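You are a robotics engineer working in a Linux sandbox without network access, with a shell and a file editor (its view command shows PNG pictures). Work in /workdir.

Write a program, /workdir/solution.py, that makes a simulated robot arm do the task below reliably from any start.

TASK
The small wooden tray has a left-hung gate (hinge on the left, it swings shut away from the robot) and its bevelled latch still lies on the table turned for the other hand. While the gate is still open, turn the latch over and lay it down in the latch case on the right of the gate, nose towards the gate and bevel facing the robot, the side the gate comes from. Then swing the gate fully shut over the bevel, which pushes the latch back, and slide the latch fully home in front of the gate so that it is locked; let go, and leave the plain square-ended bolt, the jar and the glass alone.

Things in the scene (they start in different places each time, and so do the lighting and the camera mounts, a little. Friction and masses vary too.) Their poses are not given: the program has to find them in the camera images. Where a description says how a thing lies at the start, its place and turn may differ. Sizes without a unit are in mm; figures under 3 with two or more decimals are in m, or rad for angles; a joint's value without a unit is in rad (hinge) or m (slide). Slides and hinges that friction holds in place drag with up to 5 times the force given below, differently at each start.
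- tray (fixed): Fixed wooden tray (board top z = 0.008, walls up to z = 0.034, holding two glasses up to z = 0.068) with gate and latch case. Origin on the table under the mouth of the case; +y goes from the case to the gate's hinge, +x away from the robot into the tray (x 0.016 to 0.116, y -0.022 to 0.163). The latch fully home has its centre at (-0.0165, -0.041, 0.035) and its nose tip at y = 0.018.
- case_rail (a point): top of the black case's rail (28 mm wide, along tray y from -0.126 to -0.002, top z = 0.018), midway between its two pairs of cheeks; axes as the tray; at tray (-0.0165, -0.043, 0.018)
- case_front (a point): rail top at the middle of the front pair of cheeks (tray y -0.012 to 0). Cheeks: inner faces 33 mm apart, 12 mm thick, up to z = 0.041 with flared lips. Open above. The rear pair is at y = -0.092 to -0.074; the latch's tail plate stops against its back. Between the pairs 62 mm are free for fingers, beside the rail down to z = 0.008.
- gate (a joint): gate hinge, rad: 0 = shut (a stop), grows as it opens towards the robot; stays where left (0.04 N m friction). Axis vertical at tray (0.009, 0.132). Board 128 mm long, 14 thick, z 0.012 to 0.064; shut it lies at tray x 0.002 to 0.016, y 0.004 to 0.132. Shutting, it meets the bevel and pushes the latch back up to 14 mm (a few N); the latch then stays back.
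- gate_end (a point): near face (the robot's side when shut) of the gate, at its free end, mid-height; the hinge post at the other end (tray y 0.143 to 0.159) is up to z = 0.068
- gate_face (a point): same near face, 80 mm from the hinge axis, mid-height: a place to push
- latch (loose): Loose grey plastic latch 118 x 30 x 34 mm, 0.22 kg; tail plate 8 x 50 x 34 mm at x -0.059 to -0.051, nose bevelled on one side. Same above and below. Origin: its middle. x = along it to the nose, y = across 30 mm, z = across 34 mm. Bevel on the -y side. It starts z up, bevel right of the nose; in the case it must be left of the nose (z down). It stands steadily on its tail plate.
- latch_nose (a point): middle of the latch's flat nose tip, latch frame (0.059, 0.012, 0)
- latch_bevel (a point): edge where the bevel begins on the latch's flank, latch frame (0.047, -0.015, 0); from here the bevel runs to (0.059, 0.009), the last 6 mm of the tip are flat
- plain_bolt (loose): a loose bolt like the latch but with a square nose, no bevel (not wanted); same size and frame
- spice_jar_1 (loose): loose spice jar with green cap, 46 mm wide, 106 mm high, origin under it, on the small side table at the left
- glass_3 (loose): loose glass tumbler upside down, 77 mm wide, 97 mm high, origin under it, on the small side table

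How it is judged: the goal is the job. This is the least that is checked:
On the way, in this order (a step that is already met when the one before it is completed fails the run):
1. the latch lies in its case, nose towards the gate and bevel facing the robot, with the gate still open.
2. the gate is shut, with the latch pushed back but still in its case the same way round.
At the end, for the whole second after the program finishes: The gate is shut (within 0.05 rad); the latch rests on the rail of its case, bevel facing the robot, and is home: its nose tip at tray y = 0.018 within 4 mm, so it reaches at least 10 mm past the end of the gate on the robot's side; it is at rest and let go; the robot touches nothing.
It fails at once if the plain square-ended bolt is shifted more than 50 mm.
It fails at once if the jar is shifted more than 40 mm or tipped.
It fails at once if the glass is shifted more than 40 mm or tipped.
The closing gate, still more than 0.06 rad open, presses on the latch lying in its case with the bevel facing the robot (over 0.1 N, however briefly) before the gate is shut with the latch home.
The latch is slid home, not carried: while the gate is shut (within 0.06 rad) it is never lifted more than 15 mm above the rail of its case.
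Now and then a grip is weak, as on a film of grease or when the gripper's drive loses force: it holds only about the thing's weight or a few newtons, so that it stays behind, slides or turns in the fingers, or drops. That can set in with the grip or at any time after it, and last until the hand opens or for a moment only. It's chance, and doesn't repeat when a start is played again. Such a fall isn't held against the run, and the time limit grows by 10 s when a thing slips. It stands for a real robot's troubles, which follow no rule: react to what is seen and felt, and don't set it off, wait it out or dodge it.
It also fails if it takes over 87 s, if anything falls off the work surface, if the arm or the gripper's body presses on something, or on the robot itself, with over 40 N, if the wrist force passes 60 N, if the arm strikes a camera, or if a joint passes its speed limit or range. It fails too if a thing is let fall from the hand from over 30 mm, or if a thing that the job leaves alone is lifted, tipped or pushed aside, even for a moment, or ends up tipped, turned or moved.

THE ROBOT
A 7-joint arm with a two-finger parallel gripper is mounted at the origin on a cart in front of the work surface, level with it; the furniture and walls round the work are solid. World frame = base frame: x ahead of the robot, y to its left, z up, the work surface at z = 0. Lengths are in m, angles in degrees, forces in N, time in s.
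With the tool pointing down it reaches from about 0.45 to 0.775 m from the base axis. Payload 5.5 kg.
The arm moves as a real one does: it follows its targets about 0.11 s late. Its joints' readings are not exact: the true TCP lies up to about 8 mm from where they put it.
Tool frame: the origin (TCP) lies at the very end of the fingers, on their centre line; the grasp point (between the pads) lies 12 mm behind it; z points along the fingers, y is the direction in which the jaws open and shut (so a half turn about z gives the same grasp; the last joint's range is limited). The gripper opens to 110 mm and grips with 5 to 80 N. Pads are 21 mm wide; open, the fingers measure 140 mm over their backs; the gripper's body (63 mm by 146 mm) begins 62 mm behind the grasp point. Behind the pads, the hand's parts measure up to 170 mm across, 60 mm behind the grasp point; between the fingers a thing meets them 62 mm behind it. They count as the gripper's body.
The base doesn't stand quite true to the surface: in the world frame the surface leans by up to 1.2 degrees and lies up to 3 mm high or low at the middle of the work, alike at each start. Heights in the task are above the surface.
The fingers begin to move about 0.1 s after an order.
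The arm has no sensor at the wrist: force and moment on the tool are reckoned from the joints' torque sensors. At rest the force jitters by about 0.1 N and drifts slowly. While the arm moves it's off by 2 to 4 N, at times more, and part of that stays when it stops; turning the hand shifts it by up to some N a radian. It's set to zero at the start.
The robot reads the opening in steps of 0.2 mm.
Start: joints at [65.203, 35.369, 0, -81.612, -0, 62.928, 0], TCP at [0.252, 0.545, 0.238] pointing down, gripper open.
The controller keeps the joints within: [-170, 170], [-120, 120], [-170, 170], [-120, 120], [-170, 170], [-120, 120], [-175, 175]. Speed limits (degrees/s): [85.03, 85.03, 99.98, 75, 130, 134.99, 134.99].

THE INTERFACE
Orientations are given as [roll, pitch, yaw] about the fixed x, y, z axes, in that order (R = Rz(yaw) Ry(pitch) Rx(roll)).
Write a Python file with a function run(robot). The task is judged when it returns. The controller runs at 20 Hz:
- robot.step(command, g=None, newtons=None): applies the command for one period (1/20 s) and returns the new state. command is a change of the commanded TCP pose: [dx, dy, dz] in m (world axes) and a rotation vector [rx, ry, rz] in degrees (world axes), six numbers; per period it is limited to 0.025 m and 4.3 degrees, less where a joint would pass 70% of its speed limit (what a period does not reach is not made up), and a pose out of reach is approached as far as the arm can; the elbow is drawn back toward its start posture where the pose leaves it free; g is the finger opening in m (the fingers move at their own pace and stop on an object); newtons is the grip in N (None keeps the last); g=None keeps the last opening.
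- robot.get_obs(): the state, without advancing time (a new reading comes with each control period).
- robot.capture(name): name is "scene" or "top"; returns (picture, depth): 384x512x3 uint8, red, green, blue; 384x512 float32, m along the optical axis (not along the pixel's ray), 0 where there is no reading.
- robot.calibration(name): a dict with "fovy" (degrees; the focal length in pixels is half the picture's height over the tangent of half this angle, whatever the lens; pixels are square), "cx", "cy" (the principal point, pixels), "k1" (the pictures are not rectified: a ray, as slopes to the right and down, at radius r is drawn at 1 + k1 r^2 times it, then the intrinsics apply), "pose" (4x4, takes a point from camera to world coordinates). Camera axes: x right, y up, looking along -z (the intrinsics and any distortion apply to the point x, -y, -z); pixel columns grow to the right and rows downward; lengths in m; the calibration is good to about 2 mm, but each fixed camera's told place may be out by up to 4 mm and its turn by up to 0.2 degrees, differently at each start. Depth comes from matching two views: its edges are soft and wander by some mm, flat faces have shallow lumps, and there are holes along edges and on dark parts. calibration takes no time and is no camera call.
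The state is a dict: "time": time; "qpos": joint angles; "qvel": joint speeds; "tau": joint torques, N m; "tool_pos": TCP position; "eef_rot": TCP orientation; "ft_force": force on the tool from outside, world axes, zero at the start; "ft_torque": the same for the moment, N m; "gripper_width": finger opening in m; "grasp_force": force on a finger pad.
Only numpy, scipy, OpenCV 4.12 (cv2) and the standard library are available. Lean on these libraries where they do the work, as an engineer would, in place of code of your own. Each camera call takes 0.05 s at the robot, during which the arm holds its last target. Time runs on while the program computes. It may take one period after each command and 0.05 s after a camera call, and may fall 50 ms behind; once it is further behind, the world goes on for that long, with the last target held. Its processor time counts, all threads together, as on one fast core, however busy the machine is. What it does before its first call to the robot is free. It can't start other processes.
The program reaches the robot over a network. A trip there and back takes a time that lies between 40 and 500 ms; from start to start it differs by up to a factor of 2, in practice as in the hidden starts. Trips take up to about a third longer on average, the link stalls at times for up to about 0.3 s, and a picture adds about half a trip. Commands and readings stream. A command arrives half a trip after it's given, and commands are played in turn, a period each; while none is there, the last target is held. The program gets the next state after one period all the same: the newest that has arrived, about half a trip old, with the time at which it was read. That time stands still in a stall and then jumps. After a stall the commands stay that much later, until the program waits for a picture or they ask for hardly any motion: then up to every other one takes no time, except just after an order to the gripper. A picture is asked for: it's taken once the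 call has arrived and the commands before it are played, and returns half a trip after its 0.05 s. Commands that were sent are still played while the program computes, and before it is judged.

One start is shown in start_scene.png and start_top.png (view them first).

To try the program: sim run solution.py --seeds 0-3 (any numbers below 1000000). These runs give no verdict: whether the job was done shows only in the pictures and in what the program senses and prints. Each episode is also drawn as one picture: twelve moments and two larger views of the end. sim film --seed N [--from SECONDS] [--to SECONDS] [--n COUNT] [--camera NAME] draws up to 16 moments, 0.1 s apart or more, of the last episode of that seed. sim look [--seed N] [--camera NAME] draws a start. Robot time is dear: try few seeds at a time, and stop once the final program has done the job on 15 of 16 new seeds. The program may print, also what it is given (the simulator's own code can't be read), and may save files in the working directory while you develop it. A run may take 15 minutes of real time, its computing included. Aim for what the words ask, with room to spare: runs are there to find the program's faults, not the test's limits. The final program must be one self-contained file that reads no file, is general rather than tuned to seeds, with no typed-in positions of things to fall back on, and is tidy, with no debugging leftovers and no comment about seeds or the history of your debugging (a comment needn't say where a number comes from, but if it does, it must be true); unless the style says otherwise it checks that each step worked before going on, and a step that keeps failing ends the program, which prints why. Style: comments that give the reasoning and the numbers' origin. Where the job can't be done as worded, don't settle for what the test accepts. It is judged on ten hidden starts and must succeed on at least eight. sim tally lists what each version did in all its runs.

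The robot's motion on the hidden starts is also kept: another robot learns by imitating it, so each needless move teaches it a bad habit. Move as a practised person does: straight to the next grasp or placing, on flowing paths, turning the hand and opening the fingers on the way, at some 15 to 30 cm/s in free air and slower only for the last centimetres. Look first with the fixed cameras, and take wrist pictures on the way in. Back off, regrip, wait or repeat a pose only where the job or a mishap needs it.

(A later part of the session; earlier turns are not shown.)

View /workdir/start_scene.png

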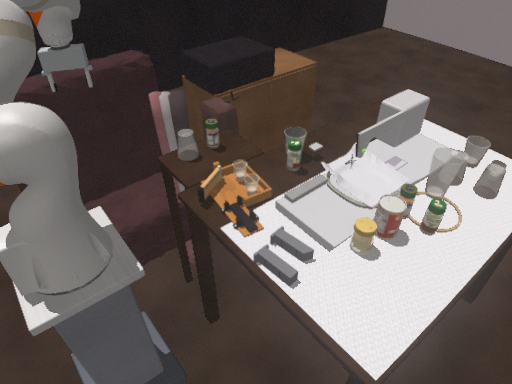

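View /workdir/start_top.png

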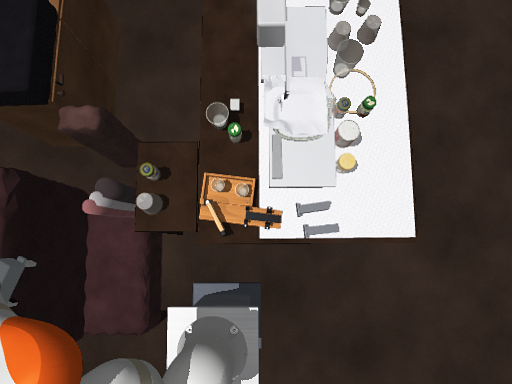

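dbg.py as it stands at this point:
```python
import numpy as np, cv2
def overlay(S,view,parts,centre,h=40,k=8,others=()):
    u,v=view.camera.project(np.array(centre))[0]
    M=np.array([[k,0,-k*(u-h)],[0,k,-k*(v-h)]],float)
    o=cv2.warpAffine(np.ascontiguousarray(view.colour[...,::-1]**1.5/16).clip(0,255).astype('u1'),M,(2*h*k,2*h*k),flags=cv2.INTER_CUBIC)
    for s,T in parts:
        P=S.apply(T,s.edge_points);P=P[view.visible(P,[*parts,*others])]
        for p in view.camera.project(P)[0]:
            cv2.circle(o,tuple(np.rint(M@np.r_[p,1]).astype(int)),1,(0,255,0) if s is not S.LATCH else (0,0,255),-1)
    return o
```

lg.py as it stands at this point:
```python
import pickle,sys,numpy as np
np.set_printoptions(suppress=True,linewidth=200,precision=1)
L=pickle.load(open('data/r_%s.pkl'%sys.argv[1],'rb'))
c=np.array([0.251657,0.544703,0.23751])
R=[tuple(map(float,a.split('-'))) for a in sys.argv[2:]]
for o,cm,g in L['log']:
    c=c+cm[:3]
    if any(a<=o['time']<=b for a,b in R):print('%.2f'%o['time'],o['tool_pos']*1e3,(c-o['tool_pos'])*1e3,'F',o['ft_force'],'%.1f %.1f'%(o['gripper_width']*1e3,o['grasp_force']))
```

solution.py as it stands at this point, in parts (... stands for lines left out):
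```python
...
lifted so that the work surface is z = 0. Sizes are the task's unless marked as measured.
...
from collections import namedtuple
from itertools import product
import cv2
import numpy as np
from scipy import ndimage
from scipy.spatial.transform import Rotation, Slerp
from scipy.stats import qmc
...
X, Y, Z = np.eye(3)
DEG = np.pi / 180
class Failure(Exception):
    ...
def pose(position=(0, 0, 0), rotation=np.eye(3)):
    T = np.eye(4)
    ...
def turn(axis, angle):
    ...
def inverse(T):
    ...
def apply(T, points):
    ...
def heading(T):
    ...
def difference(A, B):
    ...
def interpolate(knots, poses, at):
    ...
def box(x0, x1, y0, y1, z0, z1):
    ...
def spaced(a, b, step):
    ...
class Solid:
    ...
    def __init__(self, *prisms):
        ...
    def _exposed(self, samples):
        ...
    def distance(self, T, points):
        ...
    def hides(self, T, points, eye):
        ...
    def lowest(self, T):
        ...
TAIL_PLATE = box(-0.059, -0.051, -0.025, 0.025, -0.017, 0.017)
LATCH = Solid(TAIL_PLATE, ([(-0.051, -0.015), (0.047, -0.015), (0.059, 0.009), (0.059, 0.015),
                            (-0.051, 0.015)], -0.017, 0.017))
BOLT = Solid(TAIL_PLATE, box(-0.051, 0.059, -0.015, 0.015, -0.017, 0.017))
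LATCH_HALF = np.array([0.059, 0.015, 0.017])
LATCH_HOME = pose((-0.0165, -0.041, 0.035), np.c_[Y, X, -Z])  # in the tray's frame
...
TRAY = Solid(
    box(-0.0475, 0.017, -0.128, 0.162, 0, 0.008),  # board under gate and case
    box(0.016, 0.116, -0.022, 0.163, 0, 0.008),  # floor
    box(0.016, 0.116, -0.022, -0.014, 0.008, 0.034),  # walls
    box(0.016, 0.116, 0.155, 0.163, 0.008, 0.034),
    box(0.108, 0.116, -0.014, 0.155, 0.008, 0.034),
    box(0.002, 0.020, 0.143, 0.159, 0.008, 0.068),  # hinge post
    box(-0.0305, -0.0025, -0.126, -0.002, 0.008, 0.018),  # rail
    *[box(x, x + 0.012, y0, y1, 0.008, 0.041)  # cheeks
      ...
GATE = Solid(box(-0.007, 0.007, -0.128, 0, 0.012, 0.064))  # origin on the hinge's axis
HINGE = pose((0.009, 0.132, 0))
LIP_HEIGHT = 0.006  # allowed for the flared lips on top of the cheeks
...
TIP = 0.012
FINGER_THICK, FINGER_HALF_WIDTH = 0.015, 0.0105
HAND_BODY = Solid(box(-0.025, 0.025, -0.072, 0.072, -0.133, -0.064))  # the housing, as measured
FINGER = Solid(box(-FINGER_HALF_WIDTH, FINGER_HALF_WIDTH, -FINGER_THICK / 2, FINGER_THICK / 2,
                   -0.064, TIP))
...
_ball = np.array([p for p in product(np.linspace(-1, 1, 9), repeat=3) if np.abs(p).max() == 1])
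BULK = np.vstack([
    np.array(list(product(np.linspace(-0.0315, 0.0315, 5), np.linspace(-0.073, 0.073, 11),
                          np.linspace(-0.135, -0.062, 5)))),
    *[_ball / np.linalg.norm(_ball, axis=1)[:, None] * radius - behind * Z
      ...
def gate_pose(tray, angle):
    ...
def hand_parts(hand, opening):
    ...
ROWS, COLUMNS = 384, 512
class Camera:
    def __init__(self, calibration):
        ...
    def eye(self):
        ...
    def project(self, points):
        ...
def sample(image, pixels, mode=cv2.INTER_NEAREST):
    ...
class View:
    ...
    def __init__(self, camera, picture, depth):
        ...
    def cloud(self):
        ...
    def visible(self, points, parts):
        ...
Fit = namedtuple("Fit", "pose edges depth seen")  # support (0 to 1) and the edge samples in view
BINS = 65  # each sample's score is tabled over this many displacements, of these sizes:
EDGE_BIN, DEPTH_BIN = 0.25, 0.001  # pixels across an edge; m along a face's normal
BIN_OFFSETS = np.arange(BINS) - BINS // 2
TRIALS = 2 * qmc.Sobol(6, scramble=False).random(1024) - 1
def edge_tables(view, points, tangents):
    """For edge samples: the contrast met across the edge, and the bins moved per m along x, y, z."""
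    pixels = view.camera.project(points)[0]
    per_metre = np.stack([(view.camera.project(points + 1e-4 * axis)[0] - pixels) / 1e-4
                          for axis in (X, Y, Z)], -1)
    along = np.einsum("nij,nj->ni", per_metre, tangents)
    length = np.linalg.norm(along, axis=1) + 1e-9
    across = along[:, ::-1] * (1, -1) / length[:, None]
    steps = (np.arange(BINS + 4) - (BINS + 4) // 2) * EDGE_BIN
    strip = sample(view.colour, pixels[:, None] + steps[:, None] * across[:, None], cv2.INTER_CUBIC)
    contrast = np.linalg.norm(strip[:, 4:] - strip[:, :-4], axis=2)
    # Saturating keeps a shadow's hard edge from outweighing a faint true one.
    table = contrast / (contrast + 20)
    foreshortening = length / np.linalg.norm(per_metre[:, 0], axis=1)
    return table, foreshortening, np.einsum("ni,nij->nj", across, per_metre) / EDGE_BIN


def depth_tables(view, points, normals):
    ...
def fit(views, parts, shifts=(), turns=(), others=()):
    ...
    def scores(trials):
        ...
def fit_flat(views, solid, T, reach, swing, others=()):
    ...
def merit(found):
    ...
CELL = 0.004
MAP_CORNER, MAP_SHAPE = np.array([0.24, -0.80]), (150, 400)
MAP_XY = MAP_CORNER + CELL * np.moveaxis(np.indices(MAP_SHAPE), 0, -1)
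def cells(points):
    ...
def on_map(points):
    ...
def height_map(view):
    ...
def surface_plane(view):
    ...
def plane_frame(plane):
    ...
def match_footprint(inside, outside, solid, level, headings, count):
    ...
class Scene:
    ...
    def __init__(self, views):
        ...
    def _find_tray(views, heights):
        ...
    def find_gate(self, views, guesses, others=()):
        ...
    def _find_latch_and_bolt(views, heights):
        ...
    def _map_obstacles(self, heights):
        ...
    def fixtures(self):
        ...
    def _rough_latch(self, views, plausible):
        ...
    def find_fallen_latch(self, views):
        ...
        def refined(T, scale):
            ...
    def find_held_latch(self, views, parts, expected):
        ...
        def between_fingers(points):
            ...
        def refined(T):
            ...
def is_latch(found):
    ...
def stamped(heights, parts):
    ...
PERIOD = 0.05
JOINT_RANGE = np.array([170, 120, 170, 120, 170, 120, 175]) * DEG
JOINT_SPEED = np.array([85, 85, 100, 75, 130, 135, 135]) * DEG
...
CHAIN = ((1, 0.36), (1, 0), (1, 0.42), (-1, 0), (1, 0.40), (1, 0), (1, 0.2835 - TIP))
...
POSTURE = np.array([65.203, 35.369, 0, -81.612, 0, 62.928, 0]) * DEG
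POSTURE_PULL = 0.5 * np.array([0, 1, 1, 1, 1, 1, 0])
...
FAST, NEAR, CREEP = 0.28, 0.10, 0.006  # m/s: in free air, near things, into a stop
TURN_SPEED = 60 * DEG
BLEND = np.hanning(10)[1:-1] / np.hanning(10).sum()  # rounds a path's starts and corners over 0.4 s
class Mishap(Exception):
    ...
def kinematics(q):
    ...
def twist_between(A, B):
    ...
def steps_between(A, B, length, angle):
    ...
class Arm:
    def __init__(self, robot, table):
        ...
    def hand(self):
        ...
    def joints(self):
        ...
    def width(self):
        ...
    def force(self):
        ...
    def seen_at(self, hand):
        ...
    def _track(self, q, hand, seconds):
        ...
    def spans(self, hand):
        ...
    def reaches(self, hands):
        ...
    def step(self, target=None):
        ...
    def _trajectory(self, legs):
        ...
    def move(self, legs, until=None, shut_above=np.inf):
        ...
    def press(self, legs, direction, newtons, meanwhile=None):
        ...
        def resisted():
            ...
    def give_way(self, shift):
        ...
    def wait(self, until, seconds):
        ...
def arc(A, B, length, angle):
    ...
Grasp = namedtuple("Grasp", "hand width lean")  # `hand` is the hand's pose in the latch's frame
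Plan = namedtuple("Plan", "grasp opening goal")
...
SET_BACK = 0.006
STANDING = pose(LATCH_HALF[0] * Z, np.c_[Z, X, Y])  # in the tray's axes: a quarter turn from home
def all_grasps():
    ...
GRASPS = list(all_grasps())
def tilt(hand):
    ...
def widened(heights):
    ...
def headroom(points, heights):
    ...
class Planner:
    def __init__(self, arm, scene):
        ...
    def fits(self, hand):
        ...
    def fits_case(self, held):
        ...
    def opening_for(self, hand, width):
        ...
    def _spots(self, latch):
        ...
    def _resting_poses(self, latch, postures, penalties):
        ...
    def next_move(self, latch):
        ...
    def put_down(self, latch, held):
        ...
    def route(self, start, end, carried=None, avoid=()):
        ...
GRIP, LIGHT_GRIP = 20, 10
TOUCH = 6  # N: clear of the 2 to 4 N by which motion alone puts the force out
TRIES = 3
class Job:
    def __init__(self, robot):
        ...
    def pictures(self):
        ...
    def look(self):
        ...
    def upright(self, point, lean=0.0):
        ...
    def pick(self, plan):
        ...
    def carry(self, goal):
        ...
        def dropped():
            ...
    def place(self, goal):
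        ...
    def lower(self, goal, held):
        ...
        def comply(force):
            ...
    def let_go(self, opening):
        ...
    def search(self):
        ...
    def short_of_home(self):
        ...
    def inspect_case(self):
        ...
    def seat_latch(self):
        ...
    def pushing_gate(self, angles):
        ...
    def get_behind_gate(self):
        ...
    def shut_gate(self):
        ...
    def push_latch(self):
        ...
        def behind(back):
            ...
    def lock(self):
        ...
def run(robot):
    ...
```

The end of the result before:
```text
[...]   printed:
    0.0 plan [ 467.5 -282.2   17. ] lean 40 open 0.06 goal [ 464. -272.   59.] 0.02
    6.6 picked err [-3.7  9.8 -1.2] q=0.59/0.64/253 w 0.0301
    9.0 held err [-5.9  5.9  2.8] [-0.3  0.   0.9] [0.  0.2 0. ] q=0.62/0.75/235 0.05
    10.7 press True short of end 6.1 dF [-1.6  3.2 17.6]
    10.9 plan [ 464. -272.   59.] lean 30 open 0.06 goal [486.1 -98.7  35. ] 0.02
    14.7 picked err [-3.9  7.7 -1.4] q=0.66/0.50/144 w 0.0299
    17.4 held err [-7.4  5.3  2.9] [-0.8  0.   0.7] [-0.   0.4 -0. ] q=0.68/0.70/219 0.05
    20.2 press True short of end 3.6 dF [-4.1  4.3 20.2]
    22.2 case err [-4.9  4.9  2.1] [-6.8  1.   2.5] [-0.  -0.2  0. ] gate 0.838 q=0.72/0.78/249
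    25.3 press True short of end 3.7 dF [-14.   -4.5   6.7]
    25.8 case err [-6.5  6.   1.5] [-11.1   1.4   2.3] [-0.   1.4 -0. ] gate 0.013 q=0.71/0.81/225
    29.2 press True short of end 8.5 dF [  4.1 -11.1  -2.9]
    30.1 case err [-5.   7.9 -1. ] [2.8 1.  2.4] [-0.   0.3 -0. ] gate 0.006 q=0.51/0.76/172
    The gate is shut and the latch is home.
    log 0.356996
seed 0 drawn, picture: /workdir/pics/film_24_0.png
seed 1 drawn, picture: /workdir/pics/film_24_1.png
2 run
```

```bash
cd /workdir; cat > t4.py <<'E'
import solution as S,pickle,glob,time,sh
from solution import box,X,Y,Z
from dbg import *
np.set_printoptions(suppress=True,linewidth=200,precision=1)
def load(f):
    d=pickle.load(open(f,'rb'));vs=[S.View(S.Camera(d[n+'_cal']),*d[n][0]) for n in('scene','top')];return vs,S.Scene(vs)
D=[load(f) for f in glob.glob('data/g*')]
RAIL=S.Solid(box(-0.0305, -0.0025, -0.126, -0.002, 0.008, 0.018))
WALL=S.Solid(box(0.016, 0.116, -0.022, 0.163, 0.0339, 0.034))
def ff(v,s,T,o=()):
    for r in(.004,.002):T=S.fit(v,[(s,T)],[r*X,r*Y],others=o).pose
    return T[:2,3]*1e3
for nm,s,a in(('latch',S.LATCH,'latch'),('bolt',S.BOLT,'bolt'),('tray',S.TRAY,'tray'),('rail',RAIL,'tray'),('wall',WALL,'tray')):
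    for i in(0,1):
        r=np.array([ff(v[i:i+1],s,getattr(c,a),[(S.TRAY,c.tray)])-getattr(c,a)[:2,3]*1e3 for v,c in D]);print(nm,'st'[i],r.mean(0),r.std(0))
# mean rectified pictures of the case
ims=[]
for i in(0,1):
    A=[]
    for v,c in D:
        gx,gy=np.meshgrid(np.arange(.06,-.08,-.0002),np.arange(.05,-.15,-.0002),indexing='ij')
        A.append(S.sample(v[i].colour,v[i].camera.project(S.apply(c.tray,np.dstack([gx,gy,gx*0+.018])))[0],cv2.INTER_CUBIC))
    o=np.mean(A,0)[...,::-1].astype('u1').copy()
    for x in(-.0305,-.0025):cv2.line(o,(0,round((.06-x)/.0002)),(1000,round((.06-x)/.0002)),(0,255,0))
    for y in(-.126,-.002):cv2.line(o,(round((.05-y)/.0002),0),(round((.05-y)/.0002),700),(0,255,0))
    ims.append(o)
cv2.imwrite('pics/a.png',np.hstack(ims))
dt=S.depth_tables
for k in('0.354699','0.356996'):
    L,sc,V=sh.load(k)
    for (t,_,h,w,ls),v in zip(L['shots'],V):
        if t<17:continue
        out=[]
        for wt,vv in((1,v),(0,v),(1,v[:1]),(1,v[1:])):
            S.depth_tables=lambda *a:(lambda r:(r[0],r[1]*wt,r[2]))(dt(*a))
            f=S.fit(vv,S.hand_parts(h,w),.005*np.eye(3),others=[(S.LATCH,ls[-1])]);g=S.fit(vv,[(S.LATCH,ls[-1])],.005*np.eye(3),others=S.hand_parts(h,w)+sc.fixtures())
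            out.append(((f.pose-h)[:3,3]*1e3,(S.apply(S.inverse(sc.tray),g.pose[:3,3])-S.LATCH_HOME[:3,3])*1e3))
        S.depth_tables=dt
        print('%.1f'%t,'hand',*[o[0] for o in out],'latch',*[o[1] for o in out])
E
OMP_NUM_THREADS=1 python3 t4.py; python3 lg.py 0.354699 18.5-19.1 20.6-21.3;python3 lg.py 0.356996 18.6-19.2
```

View /workdir/pics/a.png

```text
latch s [0.4 0.2] [0.4 1. ]
latch t [-1.8  0.6] [1.5 1.4]
bolt s [0.5 0.1] [0.5 0.8]
bolt t [-1.6  0.3] [1.5 1.3]
tray s [-0.2 -0.5] [0.4 0.7]
tray t [-0.1  0.1] [0.4 0.4]
rail s [-0.1 -0.5] [0.5 1.4]
rail t [ 0.5 -0. ] [0.6 0.8]
wall s [ 0.6 -0.8] [1.2 1. ]
wall t [ 1.  -0.2] [0.9 0.3]
17.4 hand [-0.6 -0.5 -0. ] [-0.7 -1.5  1.6] [ 1.   1.4 -0.6] [-0.6 -0.9 -3.4] latch [-1.6 -7.5 47.9] [-1.6 -7.6 48.2] [-1.6 -7.3 47.7] [-1.5 -8.3 46.8]
19.6 hand [ 0.1 -0.5  0.2] [-0.8 -1.9  1. ] [ 1.5  1.7 -1.7] [ 0.1 -2.  -2.6] latch [ 1.  -5.2 42.5] [ 1.  -5.4 42.7] [ 0.2 -5.2 42.9] [ 0.8 -5.8 42.9]
24.1 hand [0.1 0.6 0. ] [-0.9 -1.   0.3] [0.1 0.6 0. ] [0. 0. 0.] latch [ 0.7 -4.8 -2. ] [ 0.5 -5.6 -1.2] [ 0.7 -4.8 -2. ] [ 0.7 -5.6 -5.1]
27.9 hand [-0.   0.7 -0.1] [-2.1 -2.7  1.8] [-0.   0.7 -0.1] [0. 0. 0.] latch [  0.8 -12.5  -1.8] [  0.6 -12.7   0.1] [  1.4 -11.9  -1.6] [ -0.7 -13.4  -5. ]
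32.8 hand [ 0.5  0.7 -0.2] [-0.7 -1.5  0.8] [-0.2 -0.4  0.7] [ 0.2  1.9 -0.1] latch [ 0.4  1.6 -1.1] [0.5 0.3 0.1] [ 0.1  1.1 -1. ] [ 0.6  0.2 -2.9]
17.4 hand [0.7 0.1 0.5] [-1.6 -1.4  2.4] [0.6 1.2 0.6] [ 0.7 -0.2 -2.4] latch [-3.8 -8.6 46.1] [-3.8 -9.1 47.2] [-3.9 -8.1 46.3] [-3.2 -9.3 43.2]
22.2 hand [-1.2 -0.4  0.7] [ 0.1  1.2 -1.1] [-0.9 -0.3  0.7] [-0.4  0.1 -0. ] latch [ 0.9 -6.7 -3. ] [ 0.4 -7.6 -0.6] [ 1.3 -5.7 -3. ] [ 0.7 -7.2 -4.3]
25.8 hand [ 0.8  0.6 -0.6] [ 0.5  0.1 -0.2] [ 0.8  0.6 -0.6] [-0.  -0.5  0.4] latch [  1.8 -11.   -3. ] [  0.3 -11.6  -0.3] [ 2.1 -9.6 -3.8] [  1.5 -11.6  -2.9]
30.1 hand [ 0.2  0.7 -0.3] [ 1.   0.8 -1.1] [ 0.2  0.7 -0.3] [0. 0. 0.] latch [ 1.2  2.9 -3.1] [-0.4  1.4 -1.1] [ 1.   2.8 -2.9] [ 0.8  2.  -3.9]
18.50 [ 482.6 -154.4   60.1] [ 0.1 -0.1 -4.5] F [-3.2 -1.2 -6. ] 29.9 19.9
18.55 [ 482.7 -154.4   58.5] [ 0.1 -0.1 -4.6] F [-3.3 -0.8 -6.4] 29.9 19.9
18.60 [ 482.7 -154.4   57. ] [ 0.1 -0.1 -4.9] F [-3.  -1.6 -7.2] 29.9 19.9
18.65 [ 482.7 -154.4   55.5] [ 0.1 -0.1 -5.3] F [-3.6 -0.5 -6.7] 29.9 19.9
18.71 [ 482.8 -154.4   53.5] [ 0.1 -0.1 -5.6] F [-3.7 -1.5 -7. ] 29.9 19.9
18.75 [ 482.8 -154.4   52. ] [ 0.1 -0.1 -6.5] F [-3.7 -1.3 -7.2] 29.9 19.9
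18.81 [ 482.8 -154.4   49.7] [ 0.1 -0.1 -6.6] F [-2.7 -0.9 -6.7] 29.9 19.9
18.85 [ 482.9 -154.4   47.8] [ 0.1 -0.1 -7.2] F [-2.2 -2.3 -6. ] 29.9 19.9
18.90 [ 483.2 -154.4   45.6] [-0.2 -0.1 -7.1] F [ 7.  -3.2  1.1] 29.9 20.0
18.95 [ 483.7 -154.4   43.4] [-0.5 -0.1  2.9] F [ 5.7 -2.7 -6. ] 29.9 20.0
19.00 [ 483.8 -154.3   41.2] [-0.6 -0.1  5.2] F [ 7.2 -3.7 -9.9] 29.9 20.0
19.05 [ 483.8 -154.3   42.2] [-0.6 -0.2  4.7] F [  6.5  -2.  -10.4] 29.9 20.0
19.10 [ 483.7 -154.3   44.6] [-0.6 -0.2  3.8] F [ 2.3 -1.  -7. ] 29.9 20.0
20.63 [ 483.4 -154.3   59.6] [ 0.1 -0.1 -4.3] F [-2.9 -1.1 -7.9] 29.9 20.0
20.68 [ 483.4 -154.3   58.4] [ 0.1 -0.1 -4.6] F [-2.9 -1.2 -7.2] 29.9 20.0
20.73 [ 483.4 -154.4   56.6] [ 0.1 -0.1 -4.6] F [-3.1 -0.6 -5.6] 29.9 20.0
20.77 [ 483.5 -154.4   55.3] [ 0.1 -0.1 -5.3] F [-3.2 -0.4 -6.2] 29.9 20.0
20.82 [ 483.5 -154.4   53.7] [ 0.1 -0.1 -5.8] F [-3.2 -1.4 -5.9] 29.9 20.0
20.88 [ 483.5 -154.4   51.9] [ 0.1 -0.1 -6.4] F [-3.6 -1.  -6.8] 29.9 20.0
20.93 [ 483.6 -154.4   49.9] [ 0.1 -0.1 -6.9] F [-4.  -0.8 -8.1] 29.9 20.0
20.98 [ 483.6 -154.4   47.7] [ 0.1 -0.1 -7.1] F [-3.3 -0.5 -6.3] 29.9 20.0
21.03 [ 483.7 -154.4   45. ] [ 0.  -0.1 -6.7] F [ 1.9 -1.5 -1.9] 29.9 20.0
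21.07 [ 483.9 -154.4   43.1] [-0.1 -0.1 -6.6] F [-0.3 -1.4 -5.4] 29.9 20.0
21.12 [ 484.  -154.4   40.8] [-0.1 -0.1 -5.6] F [-0.5 -1.3 -6.3] 29.9 20.0
21.18 [ 484.  -154.4   38.6] [-0.1 -0.1 -4.4] F [-1.  -1.2 -6. ] 29.9 10.0
21.23 [ 484.  -154.4   36.8] [-0.2 -0.1 -3.1] F [-0.2 -1.1 -5.1] 29.9 10.0
21.28 [ 484.1 -154.4   35.3] [-0.2 -0.1 -1.9] F [-0.4 -0.3 -6.3] 29.9 10.0
18.64 [ 493.8 -111.    56.3] [ 0.1 -0.1 -6.2] F [ 2.6  5.6 -0.4] 29.9 19.9
18.69 [ 493.8 -111.    54.5] [ 0.1 -0.1 -6.8] F [ 2.1  5.9 -0.6] 29.9 19.9
18.74 [ 493.9 -111.    52.6] [ 0.1 -0.1 -7.3] F [ 2.6  4.9 -1.7] 29.9 19.9
18.79 [ 493.9 -111.    50.4] [ 0.1 -0.1 -7.5] F [ 2.4  5.6 -1.4] 29.9 19.9
18.84 [ 493.9 -111.    48.1] [ 0.1 -0.1 -7.4] F [2.6 5.  0.6] 29.9 19.9
18.89 [ 494.2 -111.    45.8] [-0.2 -0.1 -6.9] F [7.2 5.7 4.8] 29.9 20.0
18.94 [ 494.5 -110.9   43.5] [-0.4 -0.2 -5.9] F [8.5 5.2 0.7] 29.9 20.0
18.99 [ 494.6 -110.9   41.4] [-0.4 -0.2 -4.6] F [8.2 5.5 0.9] 29.9 10.0
19.04 [ 494.6 -110.9   39.6] [-0.3 -0.2 -3.3] F [ 8.5  5.8 -0.3] 29.9 10.0
19.09 [ 494.7 -110.9   38.2] [-0.3 -0.2 -2.3] F [8.3 5.5 0. ] 29.9 10.0
19.14 [ 494.7 -110.9   37.2] [-0.3 -0.2 -1.6] F [7.1 6.1 0.6] 29.9 10.0
19.19 [ 494.8 -110.9   36.5] [-0.2 -0.2 -1.3] F [6.5 6.4 0.7] 29.9 10.0
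```

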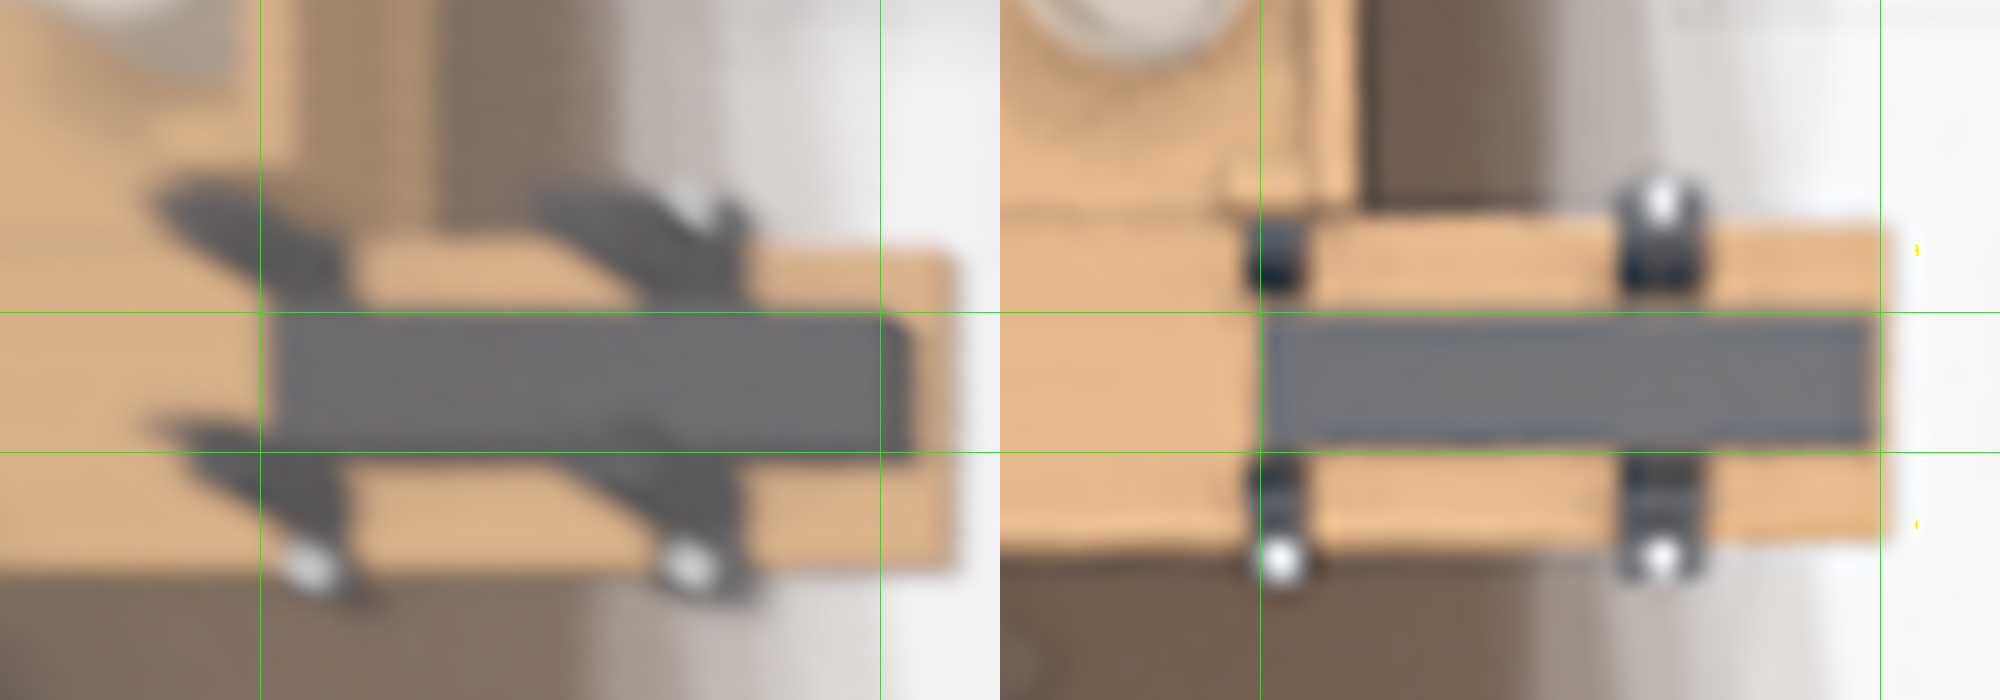

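```bash
cd /workdir; cat > t5.py <<'E'
import solution as S,pickle,glob,time,sh,sys
from solution import *
np.set_printoptions(suppress=True,linewidth=220,precision=1)
G,PAIR,C=float(sys.argv[1]),int(sys.argv[2]),float(sys.argv[3])
def edge_tables(view, points, tangents):
    pixels = view.camera.project(points)[0]
    per_metre = np.stack([(view.camera.project(points + 1e-4 * axis)[0] - pixels) / 1e-4 for axis in (X, Y, Z)], -1)
    along = np.einsum("nij,nj->ni", per_metre, tangents)
    length = np.linalg.norm(along, axis=1) + 1e-9
    along/=length[:,None]
    across = along[:, ::-1] * (1, -1)
    steps = (np.arange(BINS + 4) - (BINS + 4) // 2) * EDGE_BIN
    if not hasattr(view,'lin'): view.lin=(view.colour/255)**(2*G)
    strip = sample(view.lin, pixels[:, None] + steps[:, None] * across[:, None], cv2.INTER_CUBIC)
    contrast = np.linalg.norm(strip[:, 4:] - strip[:, :-4], axis=2)
    m=strip[:,22:-22].mean((1,2)).clip(1e-3)[:,None]
    contrast=contrast*255/(2*G)*m**(1/(2*G)-1)
    table = contrast / (contrast + C)
    w = length / np.linalg.norm(per_metre[:, 0], axis=1)
    if PAIR:
        d=across@pixels.T-np.sum(across*pixels,1)[:,None];l=along@pixels.T-np.sum(along*pixels,1)[:,None]
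        tw=(abs(l)<.7)&(abs(d)<2.5)&(abs(d)>.05)&(abs(along@along.T)>.98)
        has=tw.any(1);sft=np.rint(d[np.arange(len(d)),tw.argmax(1)]*has/EDGE_BIN).astype(int)
        if PAIR==1:
            table=np.maximum(table,np.take_along_axis(table,(np.arange(BINS)+sft[:,None]).clip(0,BINS-1),1));w=w/(1+has)
        else:w=w*np.where(has,.15,1)
    return table, w, np.einsum("ni,nij->nj", across, per_metre) / EDGE_BIN
S.edge_tables=edge_tables
dt=S.depth_tables
S.depth_tables=lambda *a:(lambda r:(r[0],r[1]*.25,r[2]))(dt(*a))
def load(f):
    d=pickle.load(open(f,'rb'));vs=[S.View(S.Camera(d[n+'_cal']),*d[n][0]) for n in('scene','top')];return vs,S.Scene(vs)
D=[load(f) for f in glob.glob('data/g*')]
def ff(v,s,T,o=()):
    for r in(.004,.002):T=S.fit(v,[(s,T)],[r*X,r*Y],others=o).pose
    return T[:2,3]*1e3
r=np.array([ff(v[:1],s,T)-ff(v[1:],s,T) for v,c in D for s,T in((LATCH,c.latch),(BOLT,c.bolt))])
out=[]
for k,idx in(('0.354699',(3,5,6,7)),('0.356996',(3,4,5,6))):
    L,sc,V=sh.load(k)
    for i in idx:
        t,_,h,w,ls=L['shots'][i];T=ls[-1]
        for _ in range(2):T=S.fit(V[i],[(S.LATCH,T)],.003*np.eye(3),others=S.hand_parts(h,w)+sc.fixtures()).pose
        out.append((S.apply(S.inverse(sc.tray),T[:3,3])-S.LATCH_HOME[:3,3])*1e3)
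        if i==3:
            for _ in range(2):h=S.fit(V[i],S.hand_parts(h,w),.003*np.eye(3),others=[(LATCH,T)]).pose
            out.append('h%.1f'%((S.apply(S.inverse(sc.tray),h[:3,3])-S.LATCH_HOME[:3,3])[0]*1e3))
print(sys.argv[1:],'s-t',r.mean(0),r.std(0),*out)
E
for a in "0.5 0 20" "0.5 1 20" "0.5 2 20" "1 1 20" "2 0 20" "2 1 20" "2 2 20" "2 1 50" "1 1 50" "1.5 1 30" "1 2 30" "1 0 30"; do echo $a; done | OMP_NUM_THREADS=1 xargs -P4 -L1 python3 t5.py
```

```text
['0.5', '0', '20'] s-t [ 2.4 -0.1] [1.6 1.8] [-1.9 -7.3 49.1] h-2.3 [ 0.1 -5.4 -0.8] [  1.  -12.3   0.2] [0.7 0.9 0.4] [-2.3 -9.1 47. ] h-3.5 [ 0.8 -7.3 -1. ] [  1.8 -11.6  -0.2] [ 1.2  1.7 -1.3]
['0.5', '1', '20'] s-t [2.5 0.3] [1.2 1.6] [-1.8 -7.3 47.7] h-2.2 [ 0.3 -5.5 -1.5] [  0.9 -12.2  -1.7] [-0.5  0.6 -0.3] [ -1.9 -10.   47.2] h-3.0 [ 1.4 -7.3 -2. ] [  1.7 -13.3  -0.2] [ 1.3  2.2 -1.8]
['1', '1', '20'] s-t [2.6 0.2] [1.3 1.6] [-1.7 -7.5 47.3] h-2.3 [ 0.2 -5.5 -1.9] [  1.4 -12.2  -1.7] [ 0.1  0.6 -0.8] [-1.7 -8.8 46.9] h-2.4 [ 1.6 -6.7 -2. ] [  2.1 -11.8  -1.8] [ 1.   1.4 -2.2]
['0.5', '2', '20'] s-t [2.4 0.3] [1.2 1.9] [-1.3 -6.9 47.2] h-1.8 [ 0.2 -5.2 -0.9] [  1.5 -12.   -1.6] [-0.3  1.  -0.3] [-2.3 -9.7 47.5] h-3.5 [ 1.1 -7.3 -2. ] [  2.4 -12.6  -1.8] [ 0.8  0.9 -1.6]
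['2', '0', '20'] s-t [ 2.4 -0.4] [1.7 2.1] [-1.7 -6.9 48.1] h-2.0 [ 0.8 -5.4 -0.9] [  1.1 -13.2  -1.2] [ 0.2  0.6 -0.4] [-4.2 -7.8 47.3] h-4.2 [ 0.9 -6.  -1.1] [  1.2 -10.2  -1.7] [ 0.4  3.4 -1.6]
['2', '1', '20'] s-t [2.7 0.4] [1.3 1.9] [-1.7 -7.  48. ] h-2.0 [ 0.5 -5.2 -1.3] [  0.6 -13.2  -1.1] [-0.3  0.2  0.1] [-2.  -8.8 48.4] h-3.3 [ 1.3 -6.6 -2.1] [  1.5 -12.7  -0.1] [ 1.1  1.8 -1.7]
['2', '2', '20'] s-t [ 2.3 -0.1] [1.1 1.7] [-1.8 -6.8 48. ] h-2.5 [-0.2 -5.5 -0.6] [  1.  -12.6  -1.1] [-0.6  0.5  0.1] [-2.1 -9.5 47.1] h-2.5 [ 1.5 -7.8 -2. ] [  1.8 -12.2  -1.9] [ 1.4  1.1 -2. ]
['2', '1', '50'] s-t [2.5 0.2] [1.5 2. ] [-2.4 -7.1 48.4] h-2.3 [-0.1 -5.  -0.9] [  1.  -12.2  -0.4] [0.  0.7 0.2] [-3.3 -9.5 47.6] h-2.6 [ 1.  -8.  -0.6] [  1.4 -13.1  -0.4] [ 1.1  1.4 -2. ]
['1', '1', '50'] s-t [2.4 0.4] [1.4 1.8] [-1.9 -7.4 47.5] h-3.5 [ 0.3 -5.7 -1.6] [  1.2 -12.3  -1.6] [-0.3  1.1 -0.5] [-2.8 -9.2 47.6] h-2.3 [ 2.1 -6.9 -2. ] [  2.4 -11.4  -1.7] [ 1.2  1.5 -2.1]
['1', '0', '30'] s-t [2.6 0.1] [1.6 2. ] [-1.6 -7.5 48.5] h-2.2 [ 0.4 -5.5 -0.7] [  1.2 -13.3  -0.7] [0.5 0.2 0.5] [-2.7 -9.6 48.2] h-3.6 [ 1.1 -7.4 -0.1] [  1.6 -11.7  -0. ] [ 0.7  1.7 -0.7]
['1.5', '1', '30'] s-t [2.5 0.1] [1.3 1.9] [-2.2 -7.2 48.4] h-2.2 [ 0.3 -5.1 -0.8] [  1.3 -12.1  -1.3] [-0.6  0.6  0.1] [-1.8 -8.7 47.1] h-2.5 [ 1.2 -7.3 -0.5] [  1.5 -12.8  -0. ] [ 1.1  1.5 -0.2]
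['1', '2', '30'] s-t [2.5 0.2] [1.2 1.8] [-2.  -7.5 47.4] h-2.3 [ 0.3 -5.3 -1. ] [  1.3 -12.6  -1.2] [-0.4  0.4  0.2] [-2.3 -9.6 46.2] h-3.2 [ 1.1 -7.1 -2.1] [  1.5 -13.   -1.9] [ 1.2  0.9 -2.1]
```

```bash
cd /workdir; python3 - <<'E'
s=open('t5.py').read()
s=s.replace("def load(f)",'''v=sys.argv[4]
P=[box(-0.049,0.016,-0.128,0.162,0,0.008),box(0.016, 0.116, -0.022, 0.163, 0, 0.008),box(0.016, 0.116, -0.022, -0.014, 0.008, 0.034),box(0.016, 0.116, 0.155, 0.163, 0.008, 0.034),box(0.108, 0.116, -0.014, 0.155, 0.008, 0.034),box(-0.0305, -0.0025, -0.126, -0.002, 0.008, 0.018)]
C_=[box(x, x + 0.012, y0, y1, 0.008, 0.041) for x in (-0.045, 0.0) for y0, y1 in ((-0.012, 0.0), (-0.092, -0.074))]+[box(0.002, 0.020, 0.143, 0.159, 0.008, 0.068)]
T=S.TRAY=Solid(*P,*C_)
keep=Solid(*C_).distance(pose(),T.edge_points)>.001
if 'b' in v: keep&=T.edge_points[:,2]>.001
if 'w' in v: keep&=(T.edge_points[:,0]<.016)
if 'i' in v: keep&=Solid(box(0,.1085,-.0145,.1555,.02,.04)).distance(pose(),T.edge_points)>0
T.edge_points,T.edge_tangents=T.edge_points[keep],T.edge_tangents[keep]
def load(f)''').replace("r[1]*.25","r[1]*(0 if len(r[1])>200 else .25)")
open('t6.py','w').write(s)
E
for a in "0.5 0 20 a" "0.5 0 20 b" "0.5 0 20 bw" "0.5 0 20 bi" "1.5 1 30 a" "1.5 1 30 b" "1.5 1 30 bw" "1.5 0 30 b"; do echo $a; done | OMP_NUM_THREADS=1 xargs -P4 -L1 python3 t6.py
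cat > t7.py <<'E'
import solution as S,pickle,glob
from solution import *
def load(f):
    d=pickle.load(open(f,'rb'));vs=[S.View(S.Camera(d[n+'_cal']),*d[n][0]) for n in('scene','top')];return vs,S.Scene(vs)
D=[load(f) for f in glob.glob('data/g*')]
from scipy.signal import find_peaks
def prof(nm,fr,a,b,ax,lo,hi):
  for i in(0,1):
    s=np.arange(lo,hi,.0001);P=np.linspace(a,b,15)[:,None]+s[:,None]*ax
    m=np.mean([sample(v[i].colour**2/255,v[i].camera.project(apply(getattr(c,fr),P))[0],cv2.INTER_LINEAR).mean(0) for v,c in D],0)
    g=np.linalg.norm(ndimage.gaussian_filter1d(m,6,0,order=1),axis=1)*10
    print(nm,'st'[i],['%.1f(%.0f)'%(s[k]*1e3,g[k]) for k in find_peaks(g,height=3)[0]])
prof('rail x z18','tray',(0,-.11,.018),(0,-.12,.018),X,-.045,.005)
prof('rail x z18','tray',(0,-.03,.018),(0,-.05,.018),X,-.045,.005)
prof('board x z8','tray',(0,-.105,.008),(0,-.12,.008),X,-.06,.03)
prof('board x z8','tray',(0,-.025,.008),(0,-.04,.008),X,-.06,.03)
prof('wall x z34','tray',(0,.0,.034),(0,.14,.034),X,.1,.13)
prof('wall y z34','tray',(.03,.0,.034),(.1,0,.034),Y,-.03,-.005)
prof('wall y z34','tray',(.05,.0,.034),(.1,0,.034),Y,.145,.17)
prof('rail y','tray',(-.01,.0,.018),(-.023,0,.018),Y,-.14,.01)
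prof('latch','latch',(-.03,.0,.017),(.03,0,.017),Y,-.045,.03)
prof('bolt','bolt',(-.03,.0,.017),(.03,0,.017),Y,-.045,.03)
E
python3 t7.py
```

```text
['0.5', '0', '20', 'bw'] s-t [4.  3.6] [1.5 1.7] [-2.8 -6.4 51.2] h-2.7 [-0.5 -4.4  3.1] [ -0.1 -12.1   3.4] [-0.3  2.5  3. ] [-3.3 -8.9 49.8] h-4.3 [ 0.4 -6.4  1.2] [  1.1 -11.2   1.3] [ 0.8  3.  -0.2]
['0.5', '0', '20', 'bi'] s-t [3.6 1.8] [1.5 2.3] [-1.8 -7.3 48.4] h-2.4 [ 0.8 -4.5 -2. ] [  0.7 -12.4  -0.9] [ 0.7  1.3 -0.1] [-2.8 -9.  48.4] h-3.3 [ 0.6 -7.4  0.3] [  1.7 -10.8  -0.3] [ 1.2  2.2 -0.4]
['0.5', '0', '20', 'a'] s-t [ 1.9 -0.4] [1.7 1.9] [-2.1 -7.2 47.2] h-3.0 [ 0.3 -4.9 -2.2] [  0.1 -12.3  -1.6] [-0.3  0.9 -0.6] [-4.  -9.6 46.2] h-4.2 [ 0.6 -7.3 -2.9] [  0.6 -12.1  -2.2] [-0.1  2.1 -2.9]
['0.5', '0', '20', 'b'] s-t [3.4 1.3] [1.5 2.4] [-1.7 -6.8 48.3] h-2.4 [ 0.8 -4.3 -1.1] [  0.9 -11.8  -0.9] [ 0.1  1.7 -0. ] [-3.  -8.1 49.3] h-4.0 [ 1.1 -6.4  1.1] [  1.6 -10.5   1.1] [ 1.4  3.1 -0.5]
['1.5', '1', '30', 'bw'] s-t [3.9 3.7] [1.2 1.6] [-1.9 -4.6 51.1] h-2.9 [ 0.1 -3.8  3.1] [ 1.6 -8.5  0.2] [0.3 4.  1.4] [-4.8 -8.2 50.5] h-2.7 [-0.1 -5.9  1.2] [  0.7 -11.2   2.5] [ 0.7  3.6 -0.3]
['1.5', '1', '30', 'a'] s-t [ 2.8 -0.1] [1.3 1.8] [-1.9 -8.  47.9] h-1.9 [ 0.6 -5.8 -2. ] [  1.4 -13.   -1.8] [ 0.6  0.3 -1.5] [-3.5 -9.1 47. ] h-4.0 [-0.3 -7.  -2.3] [  0.9 -11.6  -2. ] [-0.3  1.8 -1.9]
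['1.5', '1', '30', 'b'] s-t [3.3 1.8] [1. 2.] [-1.8 -7.1 48.6] h-2.2 [ 1.4 -4.9 -1. ] [  1.6 -11.8  -1.5] [ 0.   1.1 -0.2] [-4.8 -8.4 49. ] h-4.4 [ 0.5 -6.3 -0.9] [  1.4 -10.6  -0.3] [ 0.7  3.5 -1. ]
['1.5', '0', '30', 'b'] s-t [3.7 1.4] [1.7 2.4] [-1.4 -6.9 48.4] h-2.3 [ 1.  -4.9 -1.2] [  1.  -12.2  -1.4] [ 0.3  1.3 -0.3] [-4.3 -7.1 48.3] h-4.1 [ 0.6 -5.2 -0.8] [  1.2 -10.3  -0.8] [ 0.9  4.2 -1.5]
rail x z18 s ['-33.9(26)', '-1.6(24)']
rail x z18 t ['-29.9(34)', '-1.2(26)']
rail x z18 s ['-33.9(24)', '-1.4(24)']
rail x z18 t ['-44.3(3)', '-30.2(33)', '-1.4(26)']
board x z8 s ['-50.5(28)', '-28.4(26)', '3.8(23)', '16.6(26)']
board x z8 t ['-48.1(39)', '-29.3(34)', '-0.4(25)', '16.6(30)']
board x z8 s ['-48.6(23)', '-28.6(25)', '4.3(22)', '17.8(20)']
board x z8 t ['-47.5(30)', '-29.3(32)', '-0.6(26)', '17.8(41)']
wall x z34 s ['107.1(12)', '116.7(18)']
wall x z34 t ['101.7(21)', '108.1(28)', '116.5(38)']
wall y z34 s ['-24.1(13)', '-14.1(8)']
wall y z34 t ['-26.7(4)', '-21.4(46)', '-13.8(21)', '-8.4(8)']
wall y z34 s ['150.6(8)', '162.6(12)']
wall y z34 t ['148.4(31)', '154.0(40)', '161.9(48)']
rail y s ['-138.9(17)', '-133.1(21)', '-3.6(19)']
rail y t ['-126.7(43)', '-1.6(31)']
latch s ['-40.9(6)', '-31.2(24)', '-14.5(23)', '15.3(30)']
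latch t ['-44.2(3)', '-19.8(30)', '-14.2(24)', '13.4(19)']
bolt s ['-34.5(19)', '-29.7(18)', '-22.9(8)', '-14.5(25)', '15.4(31)', '28.5(4)']
bolt t ['-43.5(7)', '-19.6(40)', '-14.6(29)', '13.6(20)']
```

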